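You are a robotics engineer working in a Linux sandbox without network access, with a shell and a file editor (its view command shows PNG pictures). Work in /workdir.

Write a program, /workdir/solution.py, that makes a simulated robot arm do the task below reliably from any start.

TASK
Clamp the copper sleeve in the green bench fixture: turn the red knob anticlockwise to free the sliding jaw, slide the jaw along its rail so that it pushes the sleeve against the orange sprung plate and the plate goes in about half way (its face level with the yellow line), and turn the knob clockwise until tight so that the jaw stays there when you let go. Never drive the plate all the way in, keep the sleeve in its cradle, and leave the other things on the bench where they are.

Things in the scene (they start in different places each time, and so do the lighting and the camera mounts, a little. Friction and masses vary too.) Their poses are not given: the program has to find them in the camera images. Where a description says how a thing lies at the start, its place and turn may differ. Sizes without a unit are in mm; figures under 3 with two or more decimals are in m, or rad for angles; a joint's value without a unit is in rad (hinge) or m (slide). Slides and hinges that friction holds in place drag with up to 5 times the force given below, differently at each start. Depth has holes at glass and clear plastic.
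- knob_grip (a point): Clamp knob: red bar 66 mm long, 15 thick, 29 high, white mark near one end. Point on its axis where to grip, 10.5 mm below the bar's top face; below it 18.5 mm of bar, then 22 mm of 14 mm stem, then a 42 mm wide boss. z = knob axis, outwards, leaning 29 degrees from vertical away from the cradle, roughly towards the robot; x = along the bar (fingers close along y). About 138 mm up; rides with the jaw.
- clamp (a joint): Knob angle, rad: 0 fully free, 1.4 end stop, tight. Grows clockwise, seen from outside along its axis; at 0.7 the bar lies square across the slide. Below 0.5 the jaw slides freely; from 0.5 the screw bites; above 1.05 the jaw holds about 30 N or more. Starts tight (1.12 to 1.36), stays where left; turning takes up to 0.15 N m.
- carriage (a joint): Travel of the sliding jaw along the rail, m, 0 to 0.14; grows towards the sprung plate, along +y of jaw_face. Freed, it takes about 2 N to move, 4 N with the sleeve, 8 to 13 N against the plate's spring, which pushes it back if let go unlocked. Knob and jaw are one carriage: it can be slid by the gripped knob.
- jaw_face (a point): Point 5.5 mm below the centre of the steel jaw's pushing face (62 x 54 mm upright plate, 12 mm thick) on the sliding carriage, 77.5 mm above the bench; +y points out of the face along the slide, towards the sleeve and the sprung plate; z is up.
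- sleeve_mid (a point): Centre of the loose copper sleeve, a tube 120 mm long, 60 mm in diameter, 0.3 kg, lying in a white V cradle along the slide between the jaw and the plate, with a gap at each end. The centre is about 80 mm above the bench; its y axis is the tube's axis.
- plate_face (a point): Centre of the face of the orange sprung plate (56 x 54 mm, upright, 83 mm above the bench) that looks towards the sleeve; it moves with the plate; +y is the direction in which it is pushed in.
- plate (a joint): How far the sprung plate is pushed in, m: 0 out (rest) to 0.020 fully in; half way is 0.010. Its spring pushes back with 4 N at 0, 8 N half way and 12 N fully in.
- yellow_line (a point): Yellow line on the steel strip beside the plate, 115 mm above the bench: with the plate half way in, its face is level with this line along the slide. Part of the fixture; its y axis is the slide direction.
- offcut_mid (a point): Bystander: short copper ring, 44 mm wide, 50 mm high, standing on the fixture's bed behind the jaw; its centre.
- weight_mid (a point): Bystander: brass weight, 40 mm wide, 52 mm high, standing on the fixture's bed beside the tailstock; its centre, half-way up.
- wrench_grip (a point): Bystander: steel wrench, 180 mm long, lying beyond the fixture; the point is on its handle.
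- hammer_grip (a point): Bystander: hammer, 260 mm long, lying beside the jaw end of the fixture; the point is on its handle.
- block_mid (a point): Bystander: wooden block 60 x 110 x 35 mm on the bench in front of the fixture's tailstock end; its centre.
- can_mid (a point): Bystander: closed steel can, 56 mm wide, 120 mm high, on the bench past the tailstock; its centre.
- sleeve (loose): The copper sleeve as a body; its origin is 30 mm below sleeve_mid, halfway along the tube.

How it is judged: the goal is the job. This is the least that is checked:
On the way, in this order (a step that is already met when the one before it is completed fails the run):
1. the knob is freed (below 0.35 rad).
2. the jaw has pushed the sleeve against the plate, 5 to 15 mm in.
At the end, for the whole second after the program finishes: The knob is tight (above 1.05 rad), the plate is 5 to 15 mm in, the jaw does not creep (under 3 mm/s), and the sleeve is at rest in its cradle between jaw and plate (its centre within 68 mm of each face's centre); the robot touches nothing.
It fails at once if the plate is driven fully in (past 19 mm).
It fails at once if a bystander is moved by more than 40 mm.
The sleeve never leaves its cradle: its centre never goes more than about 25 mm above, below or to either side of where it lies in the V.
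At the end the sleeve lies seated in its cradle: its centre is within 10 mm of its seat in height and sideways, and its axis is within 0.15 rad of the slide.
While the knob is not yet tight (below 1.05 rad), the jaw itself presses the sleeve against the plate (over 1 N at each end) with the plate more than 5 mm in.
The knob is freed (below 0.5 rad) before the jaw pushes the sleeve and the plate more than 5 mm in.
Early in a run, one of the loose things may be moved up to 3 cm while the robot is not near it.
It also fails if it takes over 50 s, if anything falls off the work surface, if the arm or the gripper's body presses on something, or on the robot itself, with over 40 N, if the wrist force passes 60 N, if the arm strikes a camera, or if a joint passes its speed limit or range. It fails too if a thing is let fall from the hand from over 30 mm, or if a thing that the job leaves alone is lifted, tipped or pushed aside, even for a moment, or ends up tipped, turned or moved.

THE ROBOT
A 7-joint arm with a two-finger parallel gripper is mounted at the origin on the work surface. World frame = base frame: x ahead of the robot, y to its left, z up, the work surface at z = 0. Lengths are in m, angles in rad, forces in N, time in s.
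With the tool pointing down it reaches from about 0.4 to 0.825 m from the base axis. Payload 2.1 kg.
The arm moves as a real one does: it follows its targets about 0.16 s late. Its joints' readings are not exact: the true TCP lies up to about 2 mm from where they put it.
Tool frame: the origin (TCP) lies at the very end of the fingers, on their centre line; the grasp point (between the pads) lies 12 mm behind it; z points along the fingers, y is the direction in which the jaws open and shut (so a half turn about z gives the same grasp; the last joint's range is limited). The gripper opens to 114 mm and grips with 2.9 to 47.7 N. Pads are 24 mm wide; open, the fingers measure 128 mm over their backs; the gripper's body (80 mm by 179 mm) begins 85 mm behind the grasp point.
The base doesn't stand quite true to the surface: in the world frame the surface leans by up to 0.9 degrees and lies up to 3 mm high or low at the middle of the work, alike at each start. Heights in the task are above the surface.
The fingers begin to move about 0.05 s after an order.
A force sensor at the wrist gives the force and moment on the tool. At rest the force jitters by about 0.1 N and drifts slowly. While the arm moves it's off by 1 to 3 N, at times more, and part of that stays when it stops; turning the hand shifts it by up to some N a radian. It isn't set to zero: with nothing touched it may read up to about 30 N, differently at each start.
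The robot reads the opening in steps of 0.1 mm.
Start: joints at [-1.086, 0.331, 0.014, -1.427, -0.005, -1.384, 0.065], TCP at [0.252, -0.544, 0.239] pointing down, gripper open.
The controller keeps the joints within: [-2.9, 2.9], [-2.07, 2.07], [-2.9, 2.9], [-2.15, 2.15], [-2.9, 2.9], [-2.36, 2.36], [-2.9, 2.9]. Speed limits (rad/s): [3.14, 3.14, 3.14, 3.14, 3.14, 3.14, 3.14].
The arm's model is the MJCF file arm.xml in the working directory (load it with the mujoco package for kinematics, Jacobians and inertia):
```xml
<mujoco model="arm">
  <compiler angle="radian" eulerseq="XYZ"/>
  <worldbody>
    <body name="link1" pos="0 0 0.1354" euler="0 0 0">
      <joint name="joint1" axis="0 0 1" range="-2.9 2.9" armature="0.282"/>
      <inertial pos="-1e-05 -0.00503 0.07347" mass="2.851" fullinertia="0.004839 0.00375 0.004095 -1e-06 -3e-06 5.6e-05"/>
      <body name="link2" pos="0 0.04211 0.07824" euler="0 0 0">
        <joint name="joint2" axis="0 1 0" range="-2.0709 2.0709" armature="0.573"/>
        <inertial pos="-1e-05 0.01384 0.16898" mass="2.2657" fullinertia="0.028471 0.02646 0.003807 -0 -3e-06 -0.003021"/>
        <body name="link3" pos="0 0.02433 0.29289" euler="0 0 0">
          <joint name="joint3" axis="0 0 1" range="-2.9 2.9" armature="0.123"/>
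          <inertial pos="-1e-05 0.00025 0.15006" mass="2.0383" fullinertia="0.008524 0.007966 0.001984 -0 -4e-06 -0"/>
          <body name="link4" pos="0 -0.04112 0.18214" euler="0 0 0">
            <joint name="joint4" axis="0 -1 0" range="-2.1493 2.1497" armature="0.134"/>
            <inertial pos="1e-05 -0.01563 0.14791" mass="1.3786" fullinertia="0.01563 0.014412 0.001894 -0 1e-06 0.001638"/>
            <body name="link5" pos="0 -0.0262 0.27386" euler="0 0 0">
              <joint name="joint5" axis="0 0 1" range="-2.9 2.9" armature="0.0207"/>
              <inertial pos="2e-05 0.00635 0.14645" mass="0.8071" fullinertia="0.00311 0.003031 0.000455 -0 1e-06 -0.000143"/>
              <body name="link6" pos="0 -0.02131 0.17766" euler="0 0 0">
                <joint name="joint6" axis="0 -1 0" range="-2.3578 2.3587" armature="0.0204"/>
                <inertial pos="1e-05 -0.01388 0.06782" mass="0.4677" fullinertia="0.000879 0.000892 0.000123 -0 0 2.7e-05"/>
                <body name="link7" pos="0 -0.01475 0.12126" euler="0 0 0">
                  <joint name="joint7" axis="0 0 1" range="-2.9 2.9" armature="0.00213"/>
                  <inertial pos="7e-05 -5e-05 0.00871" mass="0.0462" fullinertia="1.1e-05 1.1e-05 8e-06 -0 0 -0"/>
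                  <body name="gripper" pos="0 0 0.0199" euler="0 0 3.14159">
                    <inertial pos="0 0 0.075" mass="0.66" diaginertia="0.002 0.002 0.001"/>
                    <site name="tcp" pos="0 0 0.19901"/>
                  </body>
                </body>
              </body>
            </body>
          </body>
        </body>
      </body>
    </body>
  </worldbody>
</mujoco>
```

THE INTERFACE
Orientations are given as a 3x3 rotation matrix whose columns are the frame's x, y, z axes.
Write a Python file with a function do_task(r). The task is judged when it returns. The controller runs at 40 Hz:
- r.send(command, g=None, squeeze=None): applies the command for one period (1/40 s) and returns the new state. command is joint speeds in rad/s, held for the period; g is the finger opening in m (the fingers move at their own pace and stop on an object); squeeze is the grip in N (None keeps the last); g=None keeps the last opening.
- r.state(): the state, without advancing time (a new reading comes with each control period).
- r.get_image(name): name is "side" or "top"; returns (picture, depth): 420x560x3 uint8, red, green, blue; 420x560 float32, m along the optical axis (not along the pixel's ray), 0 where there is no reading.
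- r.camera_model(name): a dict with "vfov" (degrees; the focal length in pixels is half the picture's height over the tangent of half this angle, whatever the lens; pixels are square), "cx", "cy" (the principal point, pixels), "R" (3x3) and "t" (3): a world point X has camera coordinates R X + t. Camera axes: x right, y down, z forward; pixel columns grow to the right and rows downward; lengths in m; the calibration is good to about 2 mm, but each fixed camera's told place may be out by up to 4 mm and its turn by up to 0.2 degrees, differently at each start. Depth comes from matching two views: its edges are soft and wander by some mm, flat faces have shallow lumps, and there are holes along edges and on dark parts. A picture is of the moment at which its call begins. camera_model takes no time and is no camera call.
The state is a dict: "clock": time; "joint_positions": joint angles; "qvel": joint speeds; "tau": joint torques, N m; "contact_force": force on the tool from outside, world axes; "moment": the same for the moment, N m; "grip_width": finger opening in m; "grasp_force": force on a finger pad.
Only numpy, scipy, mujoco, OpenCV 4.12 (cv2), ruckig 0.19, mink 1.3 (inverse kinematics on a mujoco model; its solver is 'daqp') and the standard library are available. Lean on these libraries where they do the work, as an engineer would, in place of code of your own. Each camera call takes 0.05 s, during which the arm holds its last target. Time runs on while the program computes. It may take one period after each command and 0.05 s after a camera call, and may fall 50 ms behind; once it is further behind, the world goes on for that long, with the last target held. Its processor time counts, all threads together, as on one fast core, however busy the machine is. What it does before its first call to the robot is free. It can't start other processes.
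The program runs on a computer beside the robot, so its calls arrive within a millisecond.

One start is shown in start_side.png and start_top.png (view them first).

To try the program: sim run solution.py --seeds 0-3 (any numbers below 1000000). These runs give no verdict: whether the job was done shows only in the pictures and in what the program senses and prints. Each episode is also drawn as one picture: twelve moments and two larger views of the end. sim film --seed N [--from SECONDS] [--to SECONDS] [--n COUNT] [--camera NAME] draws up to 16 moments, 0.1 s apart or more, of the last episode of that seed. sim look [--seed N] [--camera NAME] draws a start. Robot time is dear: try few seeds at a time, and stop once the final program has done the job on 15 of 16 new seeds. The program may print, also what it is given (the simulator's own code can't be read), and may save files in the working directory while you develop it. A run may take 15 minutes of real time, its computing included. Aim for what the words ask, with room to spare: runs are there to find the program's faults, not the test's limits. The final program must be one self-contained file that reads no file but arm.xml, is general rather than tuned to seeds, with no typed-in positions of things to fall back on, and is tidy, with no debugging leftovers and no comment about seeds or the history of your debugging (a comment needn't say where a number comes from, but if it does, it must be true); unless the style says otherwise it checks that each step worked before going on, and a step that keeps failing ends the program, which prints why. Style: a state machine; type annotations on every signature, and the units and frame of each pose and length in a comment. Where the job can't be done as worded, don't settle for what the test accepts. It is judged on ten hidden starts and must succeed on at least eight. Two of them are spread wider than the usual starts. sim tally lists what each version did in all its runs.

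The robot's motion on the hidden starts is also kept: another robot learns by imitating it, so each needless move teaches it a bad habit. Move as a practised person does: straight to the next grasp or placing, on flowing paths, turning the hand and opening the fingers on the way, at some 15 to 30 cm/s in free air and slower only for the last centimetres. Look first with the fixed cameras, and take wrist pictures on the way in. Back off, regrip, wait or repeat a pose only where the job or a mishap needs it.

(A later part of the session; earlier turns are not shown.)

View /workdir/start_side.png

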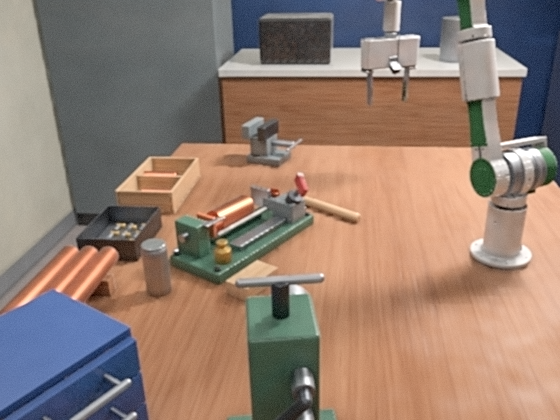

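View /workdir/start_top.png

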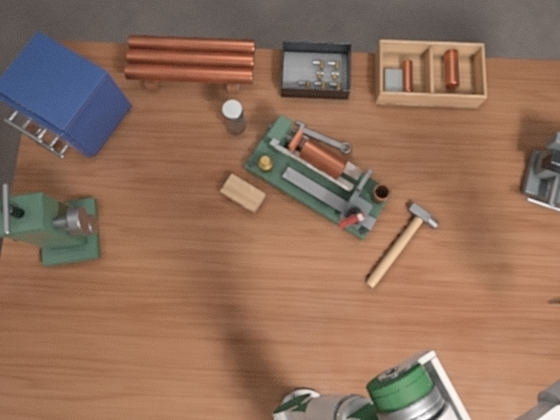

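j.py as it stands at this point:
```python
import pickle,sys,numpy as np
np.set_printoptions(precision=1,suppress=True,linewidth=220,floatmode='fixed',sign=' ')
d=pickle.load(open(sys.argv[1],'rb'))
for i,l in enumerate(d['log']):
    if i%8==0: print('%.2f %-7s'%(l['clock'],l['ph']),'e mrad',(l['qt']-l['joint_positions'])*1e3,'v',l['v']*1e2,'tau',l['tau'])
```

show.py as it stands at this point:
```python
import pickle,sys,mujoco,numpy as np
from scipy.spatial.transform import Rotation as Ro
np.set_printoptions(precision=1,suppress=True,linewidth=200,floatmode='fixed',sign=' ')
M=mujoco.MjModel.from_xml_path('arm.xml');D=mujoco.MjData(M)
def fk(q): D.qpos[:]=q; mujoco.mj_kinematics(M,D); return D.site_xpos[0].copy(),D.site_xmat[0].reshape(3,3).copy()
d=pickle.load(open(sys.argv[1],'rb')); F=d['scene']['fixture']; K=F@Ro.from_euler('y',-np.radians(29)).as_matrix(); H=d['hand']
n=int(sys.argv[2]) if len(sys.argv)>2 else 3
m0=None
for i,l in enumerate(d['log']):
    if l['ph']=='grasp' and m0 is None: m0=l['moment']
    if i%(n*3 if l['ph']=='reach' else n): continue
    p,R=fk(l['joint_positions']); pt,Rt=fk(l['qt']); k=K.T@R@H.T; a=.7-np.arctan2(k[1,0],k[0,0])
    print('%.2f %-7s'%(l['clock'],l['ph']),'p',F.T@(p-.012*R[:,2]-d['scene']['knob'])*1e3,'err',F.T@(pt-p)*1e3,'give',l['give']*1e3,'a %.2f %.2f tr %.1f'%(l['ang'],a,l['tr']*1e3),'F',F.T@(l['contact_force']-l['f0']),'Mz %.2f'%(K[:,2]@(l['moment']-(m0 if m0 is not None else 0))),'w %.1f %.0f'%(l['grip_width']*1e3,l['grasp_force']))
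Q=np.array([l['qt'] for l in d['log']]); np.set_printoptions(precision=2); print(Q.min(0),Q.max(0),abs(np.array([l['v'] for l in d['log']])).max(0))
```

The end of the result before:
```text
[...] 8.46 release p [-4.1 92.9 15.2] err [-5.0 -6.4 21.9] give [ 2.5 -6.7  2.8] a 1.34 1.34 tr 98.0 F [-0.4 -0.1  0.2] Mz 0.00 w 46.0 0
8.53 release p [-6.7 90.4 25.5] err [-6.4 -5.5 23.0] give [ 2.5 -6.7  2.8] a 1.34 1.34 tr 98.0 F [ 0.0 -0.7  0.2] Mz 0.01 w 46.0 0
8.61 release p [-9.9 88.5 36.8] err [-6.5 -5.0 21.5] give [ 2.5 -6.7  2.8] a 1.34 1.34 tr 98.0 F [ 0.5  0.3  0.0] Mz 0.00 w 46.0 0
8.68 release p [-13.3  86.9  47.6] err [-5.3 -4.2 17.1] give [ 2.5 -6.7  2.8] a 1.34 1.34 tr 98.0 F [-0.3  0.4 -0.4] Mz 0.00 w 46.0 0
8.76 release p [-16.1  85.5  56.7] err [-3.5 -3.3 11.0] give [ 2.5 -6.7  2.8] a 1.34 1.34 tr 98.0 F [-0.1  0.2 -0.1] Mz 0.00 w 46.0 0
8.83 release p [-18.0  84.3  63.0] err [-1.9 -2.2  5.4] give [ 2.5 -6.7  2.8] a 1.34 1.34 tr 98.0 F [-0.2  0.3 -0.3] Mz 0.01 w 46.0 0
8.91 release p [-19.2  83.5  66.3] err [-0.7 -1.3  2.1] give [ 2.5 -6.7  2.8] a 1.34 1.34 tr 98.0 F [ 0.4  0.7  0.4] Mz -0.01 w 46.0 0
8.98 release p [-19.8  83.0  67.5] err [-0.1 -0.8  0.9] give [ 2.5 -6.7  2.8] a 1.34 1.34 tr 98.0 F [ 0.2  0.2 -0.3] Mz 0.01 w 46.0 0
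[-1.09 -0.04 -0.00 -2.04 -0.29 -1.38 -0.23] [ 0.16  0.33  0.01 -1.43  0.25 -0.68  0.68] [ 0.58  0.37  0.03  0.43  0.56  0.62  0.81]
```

```bash
cd /workdir; python j.py logs/218044437.pkl | tail -32; for f in 218043566 218042088 218043533; do python show.py logs/$f.pkl 6 | grep -E "slide|tighten|release" | cut -c1-150; echo; done
```

```text
2.56 reach   e mrad [ 21.0  53.5  -2.2 -15.8   6.3  75.3  10.9] v [ 6.6 24.3 -0.3 -6.7  5.3 31.4 -3.1] tau [ 0.6 -7.8 -1.1  7.9  0.1  0.8  0.1]
2.76 reach   e mrad [ 1.8 23.7 -2.7 -4.2  3.6 30.3  2.0] v [ 0.9  2.9 -0.3 -0.6  0.8  3.6 -0.6] tau [ 0.9 -9.7 -1.7  7.8  0.1  0.8  0.1]
2.96 grasp   e mrad [-0.9  5.0 -0.9 -0.3  0.3  5.3  1.3] v [ 0.2  0.0 -0.2  0.0  0.0 -0.0 -0.0] tau [ 1.1 -9.3 -1.3  7.5  0.2  0.8  0.1]
3.16 grasp   e mrad [-0.6  1.7 -0.2 -0.0 -0.5  1.0  3.9] v [ 0.1  0.0 -0.1  0.0  0.0 -0.0 -0.0] tau [ 0.4 -8.9 -1.3  7.3  0.1  0.7  0.1]
3.36 free    e mrad [  5.5   2.6  -0.2   2.5 -16.6  -2.5 -22.7] v [  8.9   1.7   0.0   3.7 -23.3  -5.1 -33.8] tau [ 1.0 -7.0 -1.3  7.7 -0.4  0.9 -0.0]
3.56 free    e mrad [  26.8    5.4    0.1    8.6  -69.3  -12.3 -105.4] v [ 21.8   2.0   0.1   3.7 -53.6  -6.5 -75.8] tau [ 1.0 -5.9 -1.4  9.0 -0.7  0.2 -0.1]
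3.76 free    e mrad [  34.3    2.7    0.3    2.3  -83.4   -6.8 -124.4] v [ 22.6  -0.3   0.1  -2.5 -54.3  -0.1 -74.9] tau [ 1.2 -6.9 -1.2  9.1 -0.5  0.0 -0.2]
3.96 free    e mrad [  35.9   -1.9    0.7   -8.7  -86.4    4.8 -124.7] v [ 22.3  -2.4   0.0  -9.0 -55.3   6.7 -74.0] tau [ 1.4 -9.8 -1.1  7.3 -0.7  0.6 -0.2]
4.16 free    e mrad [  31.6   -6.8    1.1  -18.1  -79.3   15.3 -112.6] v [ 15.1  -3.6  -0.1 -10.4 -40.6   8.6 -53.1] tau [  1.3 -12.7  -0.8   6.0  -0.6   1.3  -0.1]
4.36 slide   e mrad [ 10.8  -4.4   0.9  -7.4 -25.8   5.9 -40.0] v [ 2.7 -0.2 -0.1  0.1 -1.7 -0.6  1.5] tau [  1.1 -13.0  -0.9   6.2  -0.5   1.1  -0.1]
4.56 slide   e mrad [ 26.7  -1.9   2.1  -0.3 -12.4  -4.1  25.3] v [22.9  1.1  0.0  1.1 -9.3 -4.2 28.7] tau [  1.7 -15.1  -0.8   6.5  -0.6   0.7   0.1]
4.76 slide   e mrad [ 40.2   2.4   7.5   5.8  -9.7 -11.8  45.6] v [24.3  3.2  0.0  2.7 -9.5 -4.3 30.2] tau [  3.5 -12.4   1.2   9.1  -0.2  -0.2   0.1]
4.96 slide   e mrad [ 40.7   6.5   7.6  11.2  -5.6 -15.4  46.7] v [23.9  3.9  0.0  4.1 -8.5 -5.3 28.9] tau [  3.7 -10.4   1.2  11.1   0.0  -0.2   0.2]
5.16 slide   e mrad [ 39.0   8.1   7.9  12.9  -2.8 -13.7  43.0] v [19.2  4.1 -0.0  4.5 -6.4 -4.7 22.8] tau [  4.2 -10.3   1.3  11.0   0.2  -0.2   0.2]
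5.36 slide   e mrad [16.2  4.8  7.6  9.0  5.0 -6.7 15.6] v [ 1.3  0.6 -0.1  0.7 -0.4 -0.4  1.4] tau [  3.2 -10.3   1.2  11.0   0.2  -0.2   0.1]
5.56 slide   e mrad [10.4  3.3 10.9  7.7 11.2 -2.1  7.0] v [ 0.2  0.4 -0.1  0.5 -0.0 -0.1  0.1] tau [  6.4 -10.0   2.9  11.3   0.7   0.1   0.2]
5.81 slide   e mrad [  8.0   2.7  11.4   7.0  12.3   0.1   3.9] v [ 0.7  0.4 -0.1  0.5 -0.2 -0.2  0.8] tau [ 6.4 -9.6  3.0 11.5  0.7  0.4  0.3]
6.01 slide   e mrad [15.8  4.5 12.1  9.1 10.6 -1.0 12.7] v [ 6.2  1.6 -0.0  1.8 -1.9 -1.7  7.2] tau [ 6.9 -9.5  3.4 11.7  0.9  0.6  0.2]
6.21 slide   e mrad [ 17.0   4.8  13.2   9.6  11.7   0.1  13.4] v [ 3.2  0.9 -0.0  1.1 -0.9 -0.9  3.6] tau [ 7.5 -9.4  4.0 11.8  1.1  0.8  0.3]
6.41 slide   e mrad [ 10.6   3.2  14.0   7.9  14.4   3.0   5.5] v [-0.0  0.2 -0.0  0.2  0.0 -0.0 -0.1] tau [ 7.8 -9.2  4.3 12.0  1.2  1.0  0.3]
6.66 tighten e mrad [  3.6   3.3  14.2  11.0  31.2   2.8  25.7] v [-8.9  0.5 -0.1  4.9 23.7 -1.6 33.4] tau [ 5.9 -9.2  4.4 12.2  1.8  1.1  0.3]
6.86 tighten e mrad [-20.0   2.6  14.3  17.4  83.4   3.4  99.8] v [-21.0  -0.9  -0.2   6.1  52.7   1.6  77.2] tau [ 4.0 -9.2  4.4 12.1  2.1  1.1  0.3]
7.06 tighten e mrad [-26.8  -1.9  14.1   9.4  96.2  14.0 122.5] v [-20.9  -3.7  -0.1  -0.1  51.3   7.7  78.6] tau [  3.5 -13.0   4.3  10.3   2.2   2.0   0.3]
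7.26 tighten e mrad [-26.6  -6.5  13.9  -0.9  95.2  23.8 127.2] v [-19.7  -6.1  -0.1  -6.3  49.6  14.1  80.7] tau [  3.6 -13.3   4.4   9.2   2.2   2.1   0.3]
7.46 tighten e mrad [-26.9 -10.2  13.8 -10.5  86.1  30.8 111.1] v [-16.8  -6.0  -0.0  -8.6  36.3  13.9  53.7] tau [  3.0 -14.4   4.3   8.4   1.9   2.2   0.3]
7.66 tighten e mrad [-10.1  -4.5  12.8  -2.9  33.9  12.7  33.6] v [-2.3 -0.4  0.1 -0.4  1.6 -0.1 -1.4] tau [  0.9 -15.0   3.6   8.3   1.0   1.7   0.3]
7.91 release e mrad [-1.8 -1.5 10.5  1.7 11.7  4.2  2.9] v [-0.1 -0.0  0.1 -0.0 -0.0  0.0  0.0] tau [  0.3 -15.5   2.8   8.2   0.8   1.6   0.2]
8.11 release e mrad [-1.4 -1.6 -0.7  1.7 -3.3 -1.1 -4.4] v [-0.2 -1.4  0.1  0.3 -0.2 -1.7  0.2] tau [ -0.5 -16.4   0.8   8.9  -0.0   0.8  -0.0]
8.31 release e mrad [ -4.0 -19.4  -4.9   6.9  -5.1 -24.5   3.1] v [ -2.6 -21.5   0.0   5.2  -3.2 -26.8   2.5] tau [ -1.3 -17.4  -1.3  11.4  -0.4   0.2   0.0]
8.51 release e mrad [ -7.6 -39.2  -2.5  14.8  -6.4 -52.3   4.3] v [ -3.7 -27.0  -0.0   9.7  -3.3 -36.8   2.4] tau [ -1.4 -16.1  -1.2  12.0  -0.4   0.2   0.1]
8.71 release e mrad [ -5.5 -24.5  -1.3  12.1  -4.2 -37.6   2.6] v [ -1.4  -8.8   0.0   4.1  -0.9 -12.9   0.6] tau [ -1.5 -12.9  -1.0  12.0  -0.4   0.3   0.0]
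8.91 release e mrad [-1.7 -2.9 -0.5  2.6 -1.2 -6.9  0.4] v [-0.0 -0.0  0.0 -0.0  0.0 -0.0 -0.0] tau [ -1.5 -12.4  -0.9  12.1  -0.4   0.3   0.0]
4.53 slide   p [-3.5 -6.5  0.4] err [ 3.3  7.1  0.8] give [-0.4 -0.8  1.1] a 0.17 0.22 tr 1.6 F [-1.6  3.8  3.4] Mz 0.09 w 14.9 45
4.68 slide   p [-3.4 -3.3  0.5] err [  3.1  15.2   0.7] give [-0.4 -0.8  1.2] a 0.17 0.19 tr 12.7 F [-1.5 -0.7  1.1] Mz 0.03 w 14.9 45
4.83 slide   p [-3.3  6.9  0.5] err [  2.9  21.4   0.8] give [-0.4 -0.8  1.2] a 0.17 0.18 tr 29.2 F [-2.2 -1.4  1.9] Mz 0.12 w 14.9 45
4.98 slide   p [-3.1 22.5  0.4] err [  2.8  22.4   0.8] give [-0.5 -0.8  1.2] a 0.17 0.18 tr 45.7 F [-3.2 -1.6  2.3] Mz 0.21 w 14.9 45
5.13 slide   p [-3.0 39.1  0.4] err [  2.5  22.3   0.9] give [-0.5 -0.8  1.3] a 0.17 0.18 tr 62.2 F [-1.0 -0.9  0.2] Mz 0.01 w 14.9 45
5.28 slide   p [-2.9 54.5  0.3] err [  2.4  23.4   0.9] give [-0.5 -0.8  1.3] a 0.17 0.18 tr 78.6 F [-1.4 -4.2 -0.6] Mz 0.31 w 14.9 45
5.43 slide   p [-2.7 70.8  0.3] err [  2.3  19.5   1.0] give [-0.5 -0.8  1.3] a 0.17 0.18 tr 91.0 F [-0.9 -3.6 -0.4] Mz 0.29 w 14.9 45
5.58 slide   p [-2.7 80.0  0.3] err [  2.2  13.1   1.0] give [-0.5 -0.8  1.2] a 0.17 0.17 tr 93.8 F [ 1.5 -8.6 -3.4] Mz 0.60 w 14.9 45
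5.73 slide   p [-2.7 83.2  0.3] err [  2.2  10.4   0.9] give [-0.5 -0.8  1.1] a 0.17 0.18 tr 94.3 F [ 1.6 -8.6 -3.8] Mz 0.61 w 14.9 45
5.93 slide   p [-2.7 83.6  0.3] err [  2.2  12.1   0.7] give [-0.5 -0.8  1.0] a 0.17 0.18 tr 96.4 F [ 1.9 -9.3 -3.9] Mz 0.67 w 14.9 45
6.08 slide   p [-2.7 85.4  0.3] err [  2.2  13.5   0.6] give [-0.5 -0.8  0.8] a 0.17 0.18 tr 99.6 F [  2.7 -10.3  -4.2] Mz 0.72 w 14.9 45
6.23 slide   p [-2.6 87.4  0.2] err [  2.3  11.6   0.4] give [-0.4 -0.8  0.7] a 0.17 0.18 tr 99.6 F [  2.5 -10.0  -4.8] Mz 0.75 w 14.9 45
6.43 tighten p [-2.6 87.6  0.2] err [  2.3  11.4   0.2] give [-0.4 -0.8  0.5] a 0.19 0.18 tr 99.6 F [ 2.7 -9.9 -4.5] Mz 0.76 w 14.9 45
6.58 tighten p [-2.7 88.3  0.2] err [  2.3  11.2   0.0] give [-0.3 -0.8  0.3] a 0.31 0.19 tr 99.6 F [  4.0 -10.3  -2.6] Mz 0.99 w 14.9 45
6.73 tighten p [-2.9 88.7  0.0] err [  2.6  11.1   0.1] give [-0.2 -0.8  0.3] a 0.52 0.31 tr 99.6 F [  2.8 -10.9  -1.0] Mz 1.00 w 14.9 45
6.88 tighten p [-3.1 89.2 -0.1] err [  3.0  10.7   0.4] give [-0.1 -0.8  0.3] a 0.73 0.50 tr 99.6 F [ 1.9 -8.8  0.5] Mz 0.94 w 14.9 45
7.03 tighten p [-3.3 89.7 -0.2] err [  3.3  10.2   0.6] give [-0.1 -0.8  0.3] a 0.94 0.71 tr 99.6 F [ 0.5 -8.2  2.2] Mz 0.87 w 14.9 45
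7.18 tighten p [-3.3 90.2 -0.3] err [ 3.5  9.1  0.9] give [-0.1 -1.4  0.4] a 1.15 0.92 tr 99.6 F [-1.4 -7.2  3.0] Mz 0.82 w 14.9 45
7.33 tighten p [-3.2 90.7 -0.2] err [ 3.4  6.6  0.9] give [-0.1 -3.1  0.4] a 1.30 1.13 tr 99.6 F [-2.3 -5.9 -0.1] Mz 0.74 w 14.9 45
7.48 tighten p [-3.0 91.0 -0.1] err [ 3.0  4.8  0.7] give [-0.2 -4.1  0.4] a 1.34 1.28 tr 99.6 F [-2.3 -3.2  0.0] Mz 0.55 w 14.9 45
7.63 tighten p [-3.0 91.1 -0.1] err [ 2.8  4.1  0.6] give [-0.2 -4.5  0.4] a 1.34 1.33 tr 99.6 F [-2.7 -2.4  0.2] Mz 0.53 w 14.9 45
7.83 release p [-1.5 93.2  0.4] err [ 1.3  1.9  0.1] give [-0.2 -4.6  0.4] a 1.34 1.34 tr 99.6 F [-0.6  0.7  1.6] Mz 0.17 w 20.3 1
7.98 release p [   0.4  101.7    0.5] err [-0.8 -7.0  1.2] give [-0.2 -4.6  0.4] a 1.34 1.33 tr 99.6 F [-2.0  0.6  0.3] Mz 0.02 w 39.4 0
8.13 release p [-1.5 99.2  0.7] err [-1.2 -7.1 12.3] give [-0.2 -4.6  0.4] a 1.34 1.33 tr 99.6 F [ 0.4  0.3 -0.3] Mz 0.03 w 45.7 0
8.28 release p [-3.7 94.8 12.7] err [-3.4 -7.9 22.8] give [-0.2 -4.6  0.4] a 1.34 1.33 tr 99.6 F [-0.0  0.6  0.5] Mz 0.01 w 46.0 0
8.43 release p [-7.1 88.4 34.5] err [-4.3 -6.5 22.5] give [-0.2 -4.6  0.4] a 1.34 1.34 tr 99.6 F [-0.3  0.4 -0.4] Mz 0.01 w 46.0 0
8.58 release p [-10.8  83.4  54.7] err [-2.6 -3.7 11.9] give [-0.2 -4.6  0.4] a 1.34 1.34 tr 99.6 F [ 0.3  0.2 -0.1] Mz 0.00 w 46.0 0
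8.73 release p [-12.8  80.7  64.7] err [-0.7 -1.1  2.7] give [-0.2 -4.6  0.4] a 1.34 1.34 tr 99.6 F [ 0.3 -0.1 -0.1] Mz 0.01 w 46.0 0

4.56 slide   p [-2.0 -0.7  0.2] err [ 0.8  1.3  1.7] give [-1.2 -0.1  1.9] a 0.17 0.23 tr 0.8 F [-2.8  1.6  3.1] Mz -0.19 w 14.9 45
4.71 slide   p [-2.0  0.5  0.3] err [ 0.8  9.6  1.7] give [-1.3 -0.1  2.0] a 0.17 0.18 tr 10.2 F [-0.6 -0.3 -1.4] Mz -0.16 w 14.9 45
4.86 slide   p [-2.0  9.3  0.3] err [  0.7  17.0   1.6] give [-1.3 -0.1  1.9] a 0.17 0.17 tr 26.4 F [ 1.4 -3.8 -4.6] Mz -0.06 w 14.9 45
5.01 slide   p [-1.8 25.7  0.3] err [  0.6  17.1   1.3] give [-1.3 -0.1  1.6] a 0.17 0.17 tr 42.9 F [ 0.9 -1.7 -5.9] Mz -0.02 w 14.9 45
5.16 slide   p [-1.7 40.0  0.3] err [  0.5  19.3   1.0] give [-1.3 -0.1  1.3] a 0.17 0.17 tr 59.4 F [ 1.1 -4.1 -5.6] Mz -0.02 w 14.9 45
5.31 slide   p [-1.6 57.1  0.3] err [  0.3  18.4   0.8] give [-1.3 -0.1  1.1] a 0.17 0.17 tr 75.5 F [ 0.9 -2.5 -5.3] Mz -0.01 w 14.9 45
5.46 slide   p [-1.5 72.9  0.3] err [  0.2  11.6   0.6] give [-1.3 -0.1  0.9] a 0.17 0.17 tr 84.5 F [ 0.9 -2.8 -4.2] Mz -0.00 w 14.9 45
5.66 slide   p [-1.4 79.8  0.4] err [ 0.2  6.2  0.2] give [-1.2 -0.1  0.6] a 0.17 0.16 tr 86.0 F [ 5.0 -7.0 -9.9] Mz 0.12 w 14.9 45
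5.81 slide   p [-1.4 80.9  0.4] err [ 0.5  9.2 -0.4] give [-1.0 -0.1  0.1] a 0.17 0.16 tr 90.2 F [  5.9  -8.5 -11.0] Mz 0.19 w 14.9 45
5.96 slide   p [-1.4 83.7  0.4] err [ 0.7 10.8 -1.0] give [-0.7 -0.1 -0.5] a 0.17 0.16 tr 94.5 F [  5.7  -9.1 -11.1] Mz 0.24 w 14.9 45
6.11 slide   p [-1.4 86.2  0.4] err [ 0.9  9.0 -1.4] give [-0.5 -0.1 -1.0] a 0.17 0.16 tr 95.1 F [ 4.4 -9.8 -7.7] Mz 0.26 w 14.9 45
6.31 tighten p [-1.4 86.6  0.3] err [ 1.0  8.6 -1.7] give [-0.3 -0.1 -1.3] a 0.17 0.16 tr 95.1 F [ 2.9 -9.9 -5.1] Mz 0.29 w 14.9 45
6.46 tighten p [-1.4 86.6  0.3] err [ 1.1  8.7 -1.8] give [-0.2 -0.1 -1.5] a 0.23 0.16 tr 95.1 F [  2.0 -10.3  -2.5] Mz 0.46 w 14.9 45
6.61 tighten p [-1.3 87.6  0.3] err [ 1.0  8.0 -1.9] give [-0.2 -0.1 -1.5] a 0.41 0.23 tr 95.1 F [  2.4 -11.0  -1.6] Mz 0.52 w 14.9 45
6.76 tighten p [-1.2 87.3  0.4] err [ 0.9  8.3 -1.9] give [-0.1 -0.1 -1.5] a 0.62 0.40 tr 95.1 F [  3.2 -11.1  -0.6] Mz 0.55 w 14.9 45
6.91 tighten p [-1.1 86.7  0.4] err [ 1.0  9.0 -1.9] give [-0.0 -0.1 -1.5] a 0.83 0.60 tr 95.1 F [  0.9 -11.1   1.0] Mz 0.57 w 14.9 45
7.06 tighten p [-1.1 86.0  0.3] err [ 1.1  9.8 -1.8] give [-0.0 -0.1 -1.5] a 1.04 0.81 tr 95.1 F [  0.5 -11.7   2.5] Mz 0.61 w 14.9 45
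7.21 tighten p [-1.2 85.2  0.2] err [ 1.3  8.4 -1.3] give [-0.1 -2.2 -1.2] a 1.24 1.02 tr 95.1 F [ -3.6 -11.7   6.8] Mz 0.62 w 14.9 45
7.36 tighten p [-1.5 84.5  0.1] err [ 1.3  6.0 -1.0] give [-0.3 -5.1 -1.0] a 1.33 1.21 tr 95.1 F [-5.7 -8.6  5.0] Mz 0.53 w 14.9 45
7.51 tighten p [-1.6 84.1 -0.0] err [ 1.2  4.4 -0.8] give [-0.5 -6.9 -0.8] a 1.34 1.30 tr 95.1 F [-4.8 -5.8  3.1] Mz 0.40 w 14.9 45
7.71 release p [-1.7 83.9 -0.0] err [ 1.1  3.7 -0.7] give [-0.7 -7.7 -0.8] a 1.34 1.32 tr 95.1 F [-4.8 -4.4  2.6] Mz 0.36 w 14.9 45
7.86 release p [  0.2  91.1   0.3] err [-0.9 -3.7 -1.0] give [-0.7 -7.7 -0.8] a 1.34 1.34 tr 95.1 F [-0.8  1.8  0.1] Mz 0.01 w 29.5 0
8.01 release p [  0.3  94.8   0.3] err [-2.8 -8.0  3.9] give [-0.7 -7.7 -0.8] a 1.34 1.33 tr 95.1 F [-0.5 -0.2  0.1] Mz 0.02 w 44.6 0
8.16 release p [-3.9 91.4  4.5] err [-4.8 -6.9 17.3] give [-0.7 -7.7 -0.8] a 1.34 1.33 tr 95.1 F [ 0.2 -0.3 -0.1] Mz 0.01 w 45.9 0
8.31 release p [-10.3  87.1  21.3] err [-6.7 -5.4 23.5] give [-0.7 -7.7 -0.8] a 1.34 1.34 tr 95.1 F [ 0.4  0.6 -0.6] Mz 0.02 w 46.0 0
8.46 release p [-17.4  83.6  43.3] err [-5.4 -4.0 17.7] give [-0.7 -7.7 -0.8] a 1.34 1.34 tr 95.1 F [ 0.7  0.1  0.1] Mz 0.02 w 46.0 0
8.61 release p [-22.3  81.1  58.8] err [-1.8 -2.0  5.9] give [-0.7 -7.7 -0.8] a 1.34 1.34 tr 95.1 F [ 0.1 -0.1  0.3] Mz 0.01 w 46.0 0
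8.76 release p [-24.1  80.0  63.6] err [-0.1 -0.8  1.1] give [-0.7 -7.7 -0.8] a 1.34 1.34 tr 95.1 F [ 0.1  0.5 -0.5] Mz 0.01 w 46.0 0

4.36 slide   p [-0.1  1.3  0.8] err [ 0.2 -0.8  1.2] give [-0.0 -0.1  1.9] a 0.17 0.23 tr 0.8 F [-0.8 -1.4  4.5] Mz -0.00 w 14.9 45
4.51 slide   p [-0.1  2.1  0.8] err [ 0.1  7.9  1.2] give [-0.0 -0.1  2.0] a 0.17 0.19 tr 10.2 F [ 0.4 -1.2  1.3] Mz 0.11 w 14.9 45
4.66 slide   p [-0.2  5.5  1.0] err [  0.2  20.9   0.9] give [ 0.1 -0.1  1.9] a 0.17 0.17 tr 26.4 F [ 7.2 -7.3 -9.1] Mz 0.23 w 14.9 45
4.81 slide   p [-0.0 19.9  0.9] err [  0.3  23.0   0.6] give [ 0.3 -0.1  1.5] a 0.17 0.16 tr 42.9 F [ 5.1 -6.3 -6.4] Mz 0.24 w 14.9 45
4.96 slide   p [  0.2  36.0   1.0] err [  0.3  23.4   0.3] give [ 0.5 -0.1  1.3] a 0.17 0.16 tr 59.4 F [ 3.7 -6.1 -4.6] Mz 0.36 w 14.9 45
5.11 slide   p [  0.4  52.2   1.0] err [  0.2  23.7   0.1] give [ 0.6 -0.1  1.1] a 0.17 0.16 tr 75.9 F [ 3.2 -6.6 -3.7] Mz 0.40 w 14.9 45
5.26 slide   p [  0.5  67.7   1.0] err [ 0.2 24.6 -0.1] give [ 0.8 -0.1  0.9] a 0.17 0.16 tr 92.4 F [ 3.7 -8.1 -3.5] Mz 0.40 w 14.9 45
5.41 slide   p [  0.7  83.9   1.0] err [ 0.2 22.3 -0.2] give [ 0.9 -0.1  0.8] a 0.17 0.16 tr 106.2 F [ 3.1 -7.5 -2.6] Mz 0.42 w 14.9 45
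5.56 slide   p [  0.8  96.8   1.1] err [ 0.1 13.3 -0.3] give [ 1.0 -0.1  0.8] a 0.17 0.16 tr 110.2 F [ 3.0 -6.6 -2.1] Mz 0.37 w 14.9 45
5.71 slide   p [  0.8  98.7   1.1] err [ 0.2 11.5 -0.5] give [ 1.1 -0.1  0.6] a 0.17 0.16 tr 110.2 F [  4.6 -10.8  -4.1] Mz 0.64 w 14.9 45
5.91 slide   p [  0.8  99.0   1.1] err [ 0.4 12.0 -0.7] give [ 1.3 -0.1  0.5] a 0.17 0.16 tr 111.0 F [  4.8 -11.4  -4.6] Mz 0.67 w 14.9 45
6.06 slide   p [  0.9  99.8   1.1] err [ 0.6 15.6 -0.8] give [ 1.5 -0.1  0.3] a 0.17 0.16 tr 115.4 F [  4.0 -11.9  -3.4] Mz 0.72 w 14.9 45
6.21 slide   p [   0.9  102.6    1.1] err [ 0.7 17.3 -0.9] give [ 1.7 -0.1  0.2] a 0.17 0.16 tr 119.9 F [  3.7 -13.3  -2.9] Mz 0.78 w 14.9 45
6.36 slide   p [   0.9  105.9    1.1] err [ 0.8 16.3 -1.1] give [ 1.8 -0.1  0.1] a 0.17 0.16 tr 122.1 F [  4.1 -13.8  -3.5] Mz 0.84 w 14.9 45
6.51 slide   p [   0.9  107.3    1.1] err [ 1.0 14.8 -1.2] give [ 1.9 -0.1 -0.0] a 0.17 0.16 tr 122.1 F [  3.9 -14.3  -2.7] Mz 0.88 w 14.9 45
6.71 tighten p [   0.9  107.4    1.1] err [ 1.1 14.8 -1.3] give [ 2.1 -0.1 -0.1] a 0.20 0.16 tr 122.1 F [  4.0 -14.3  -3.4] Mz 0.92 w 14.9 45
6.86 tighten p [   0.9  108.8    1.1] err [ 1.2 13.9 -1.5] give [ 2.3 -0.1 -0.2] a 0.34 0.20 tr 122.1 F [  6.1 -13.8  -4.7] Mz 1.11 w 14.9 45
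7.01 tighten p [   0.9  108.7    1.1] err [ 1.4 14.4 -1.6] give [ 2.6 -0.1 -0.4] a 0.55 0.34 tr 122.1 F [  5.6 -14.5  -2.8] Mz 1.12 w 14.9 45
7.16 tighten p [   0.9  108.3    1.0] err [ 1.8 14.8 -1.4] give [ 2.8 -0.1 -0.4] a 0.76 0.53 tr 122.1 F [  3.2 -13.2  -0.3] Mz 1.08 w 14.9 45
7.31 tighten p [   0.9  108.0    0.9] err [ 2.1 15.2 -1.2] give [ 2.8 -0.1 -0.4] a 0.97 0.74 tr 122.1 F [  1.3 -13.0   1.4] Mz 1.02 w 14.9 45
7.46 tighten p [   0.7  107.6    0.8] err [ 2.4 14.4 -1.0] give [ 2.8 -1.2 -0.4] a 1.18 0.95 tr 122.1 F [  0.5 -12.0   3.4] Mz 0.96 w 14.9 45
7.61 tighten p [   0.5  107.2    0.7] err [ 2.5 11.4 -0.7] give [ 2.8 -4.3 -0.2] a 1.32 1.15 tr 122.1 F [-0.1 -9.7  4.9] Mz 0.72 w 14.9 45
7.76 tighten p [   0.4  106.9    0.6] err [ 2.5  9.2 -0.6] give [ 2.8 -6.3 -0.0] a 1.34 1.29 tr 122.1 F [-0.1 -6.2  4.4] Mz 0.42 w 14.9 45
7.91 tighten p [   0.4  106.8    0.6] err [ 2.4  7.9 -0.4] give [ 2.8 -7.6  0.1] a 1.34 1.33 tr 122.1 F [-0.1 -5.5  4.2] Mz 0.37 w 14.9 45
8.06 tighten p [   0.4  106.8    0.6] err [ 2.4  6.7 -0.2] give [ 2.8 -8.8  0.3] a 1.34 1.33 tr 122.1 F [-0.6 -5.2  4.5] Mz 0.38 w 14.9 45
8.21 tighten p [   0.4  106.7    0.6] err [ 2.4  5.5 -0.1] give [ 2.8 -9.9  0.5] a 1.34 1.34 tr 122.1 F [-1.8 -5.1  4.3] Mz 0.38 w 14.9 45
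8.41 release p [   0.4  108.6    0.2] err [ 2.4  3.2  0.4] give [  2.8 -10.3   0.6] a 1.34 1.34 tr 122.1 F [-1.1 -3.2  0.7] Mz 0.25 w 17.8 1
8.56 release p [  1.1 118.4  -0.6] err [ 1.7 -6.9  1.8] give [  2.8 -10.3   0.6] a 1.34 1.33 tr 122.1 F [ 0.2  0.3 -1.1] Mz 0.03 w 36.1 0
8.71 release p [   2.1  116.2    0.5] err [-1.1 -6.8  9.7] give [  2.8 -10.3   0.6] a 1.34 1.34 tr 122.1 F [ 0.3 -0.7 -0.7] Mz 0.03 w 45.5 0
8.86 release p [   0.4  112.9   10.0] err [-3.6 -8.3 21.6] give [  2.8 -10.3   0.6] a 1.34 1.33 tr 122.1 F [ 0.2 -0.6 -0.7] Mz 0.02 w 46.0 0
9.01 release p [ -3.2 106.2  31.0] err [-4.6 -6.9 23.2] give [  2.8 -10.3   0.6] a 1.34 1.34 tr 122.1 F [-0.5  0.7 -0.2] Mz 0.04 w 46.0 0
9.16 release p [ -7.0 100.8  52.2] err [-3.1 -4.3 13.9] give [  2.8 -10.3   0.6] a 1.34 1.34 tr 122.1 F [ 0.1  0.1  0.9] Mz 0.02 w 46.0 0
9.31 release p [-9.4 97.6 64.1] err [-1.0 -1.4  3.5] give [  2.8 -10.3   0.6] a 1.34 1.34 tr 122.1 F [-0.3  0.0  0.1] Mz 0.03 w 46.0 0
9.46 release p [-10.4  96.8  66.8] err [-0.1 -0.6  0.7] give [  2.8 -10.3   0.6] a 1.34 1.34 tr 122.1 F [-0.1  0.2 -0.4] Mz 0.03 w 46.0 0
```

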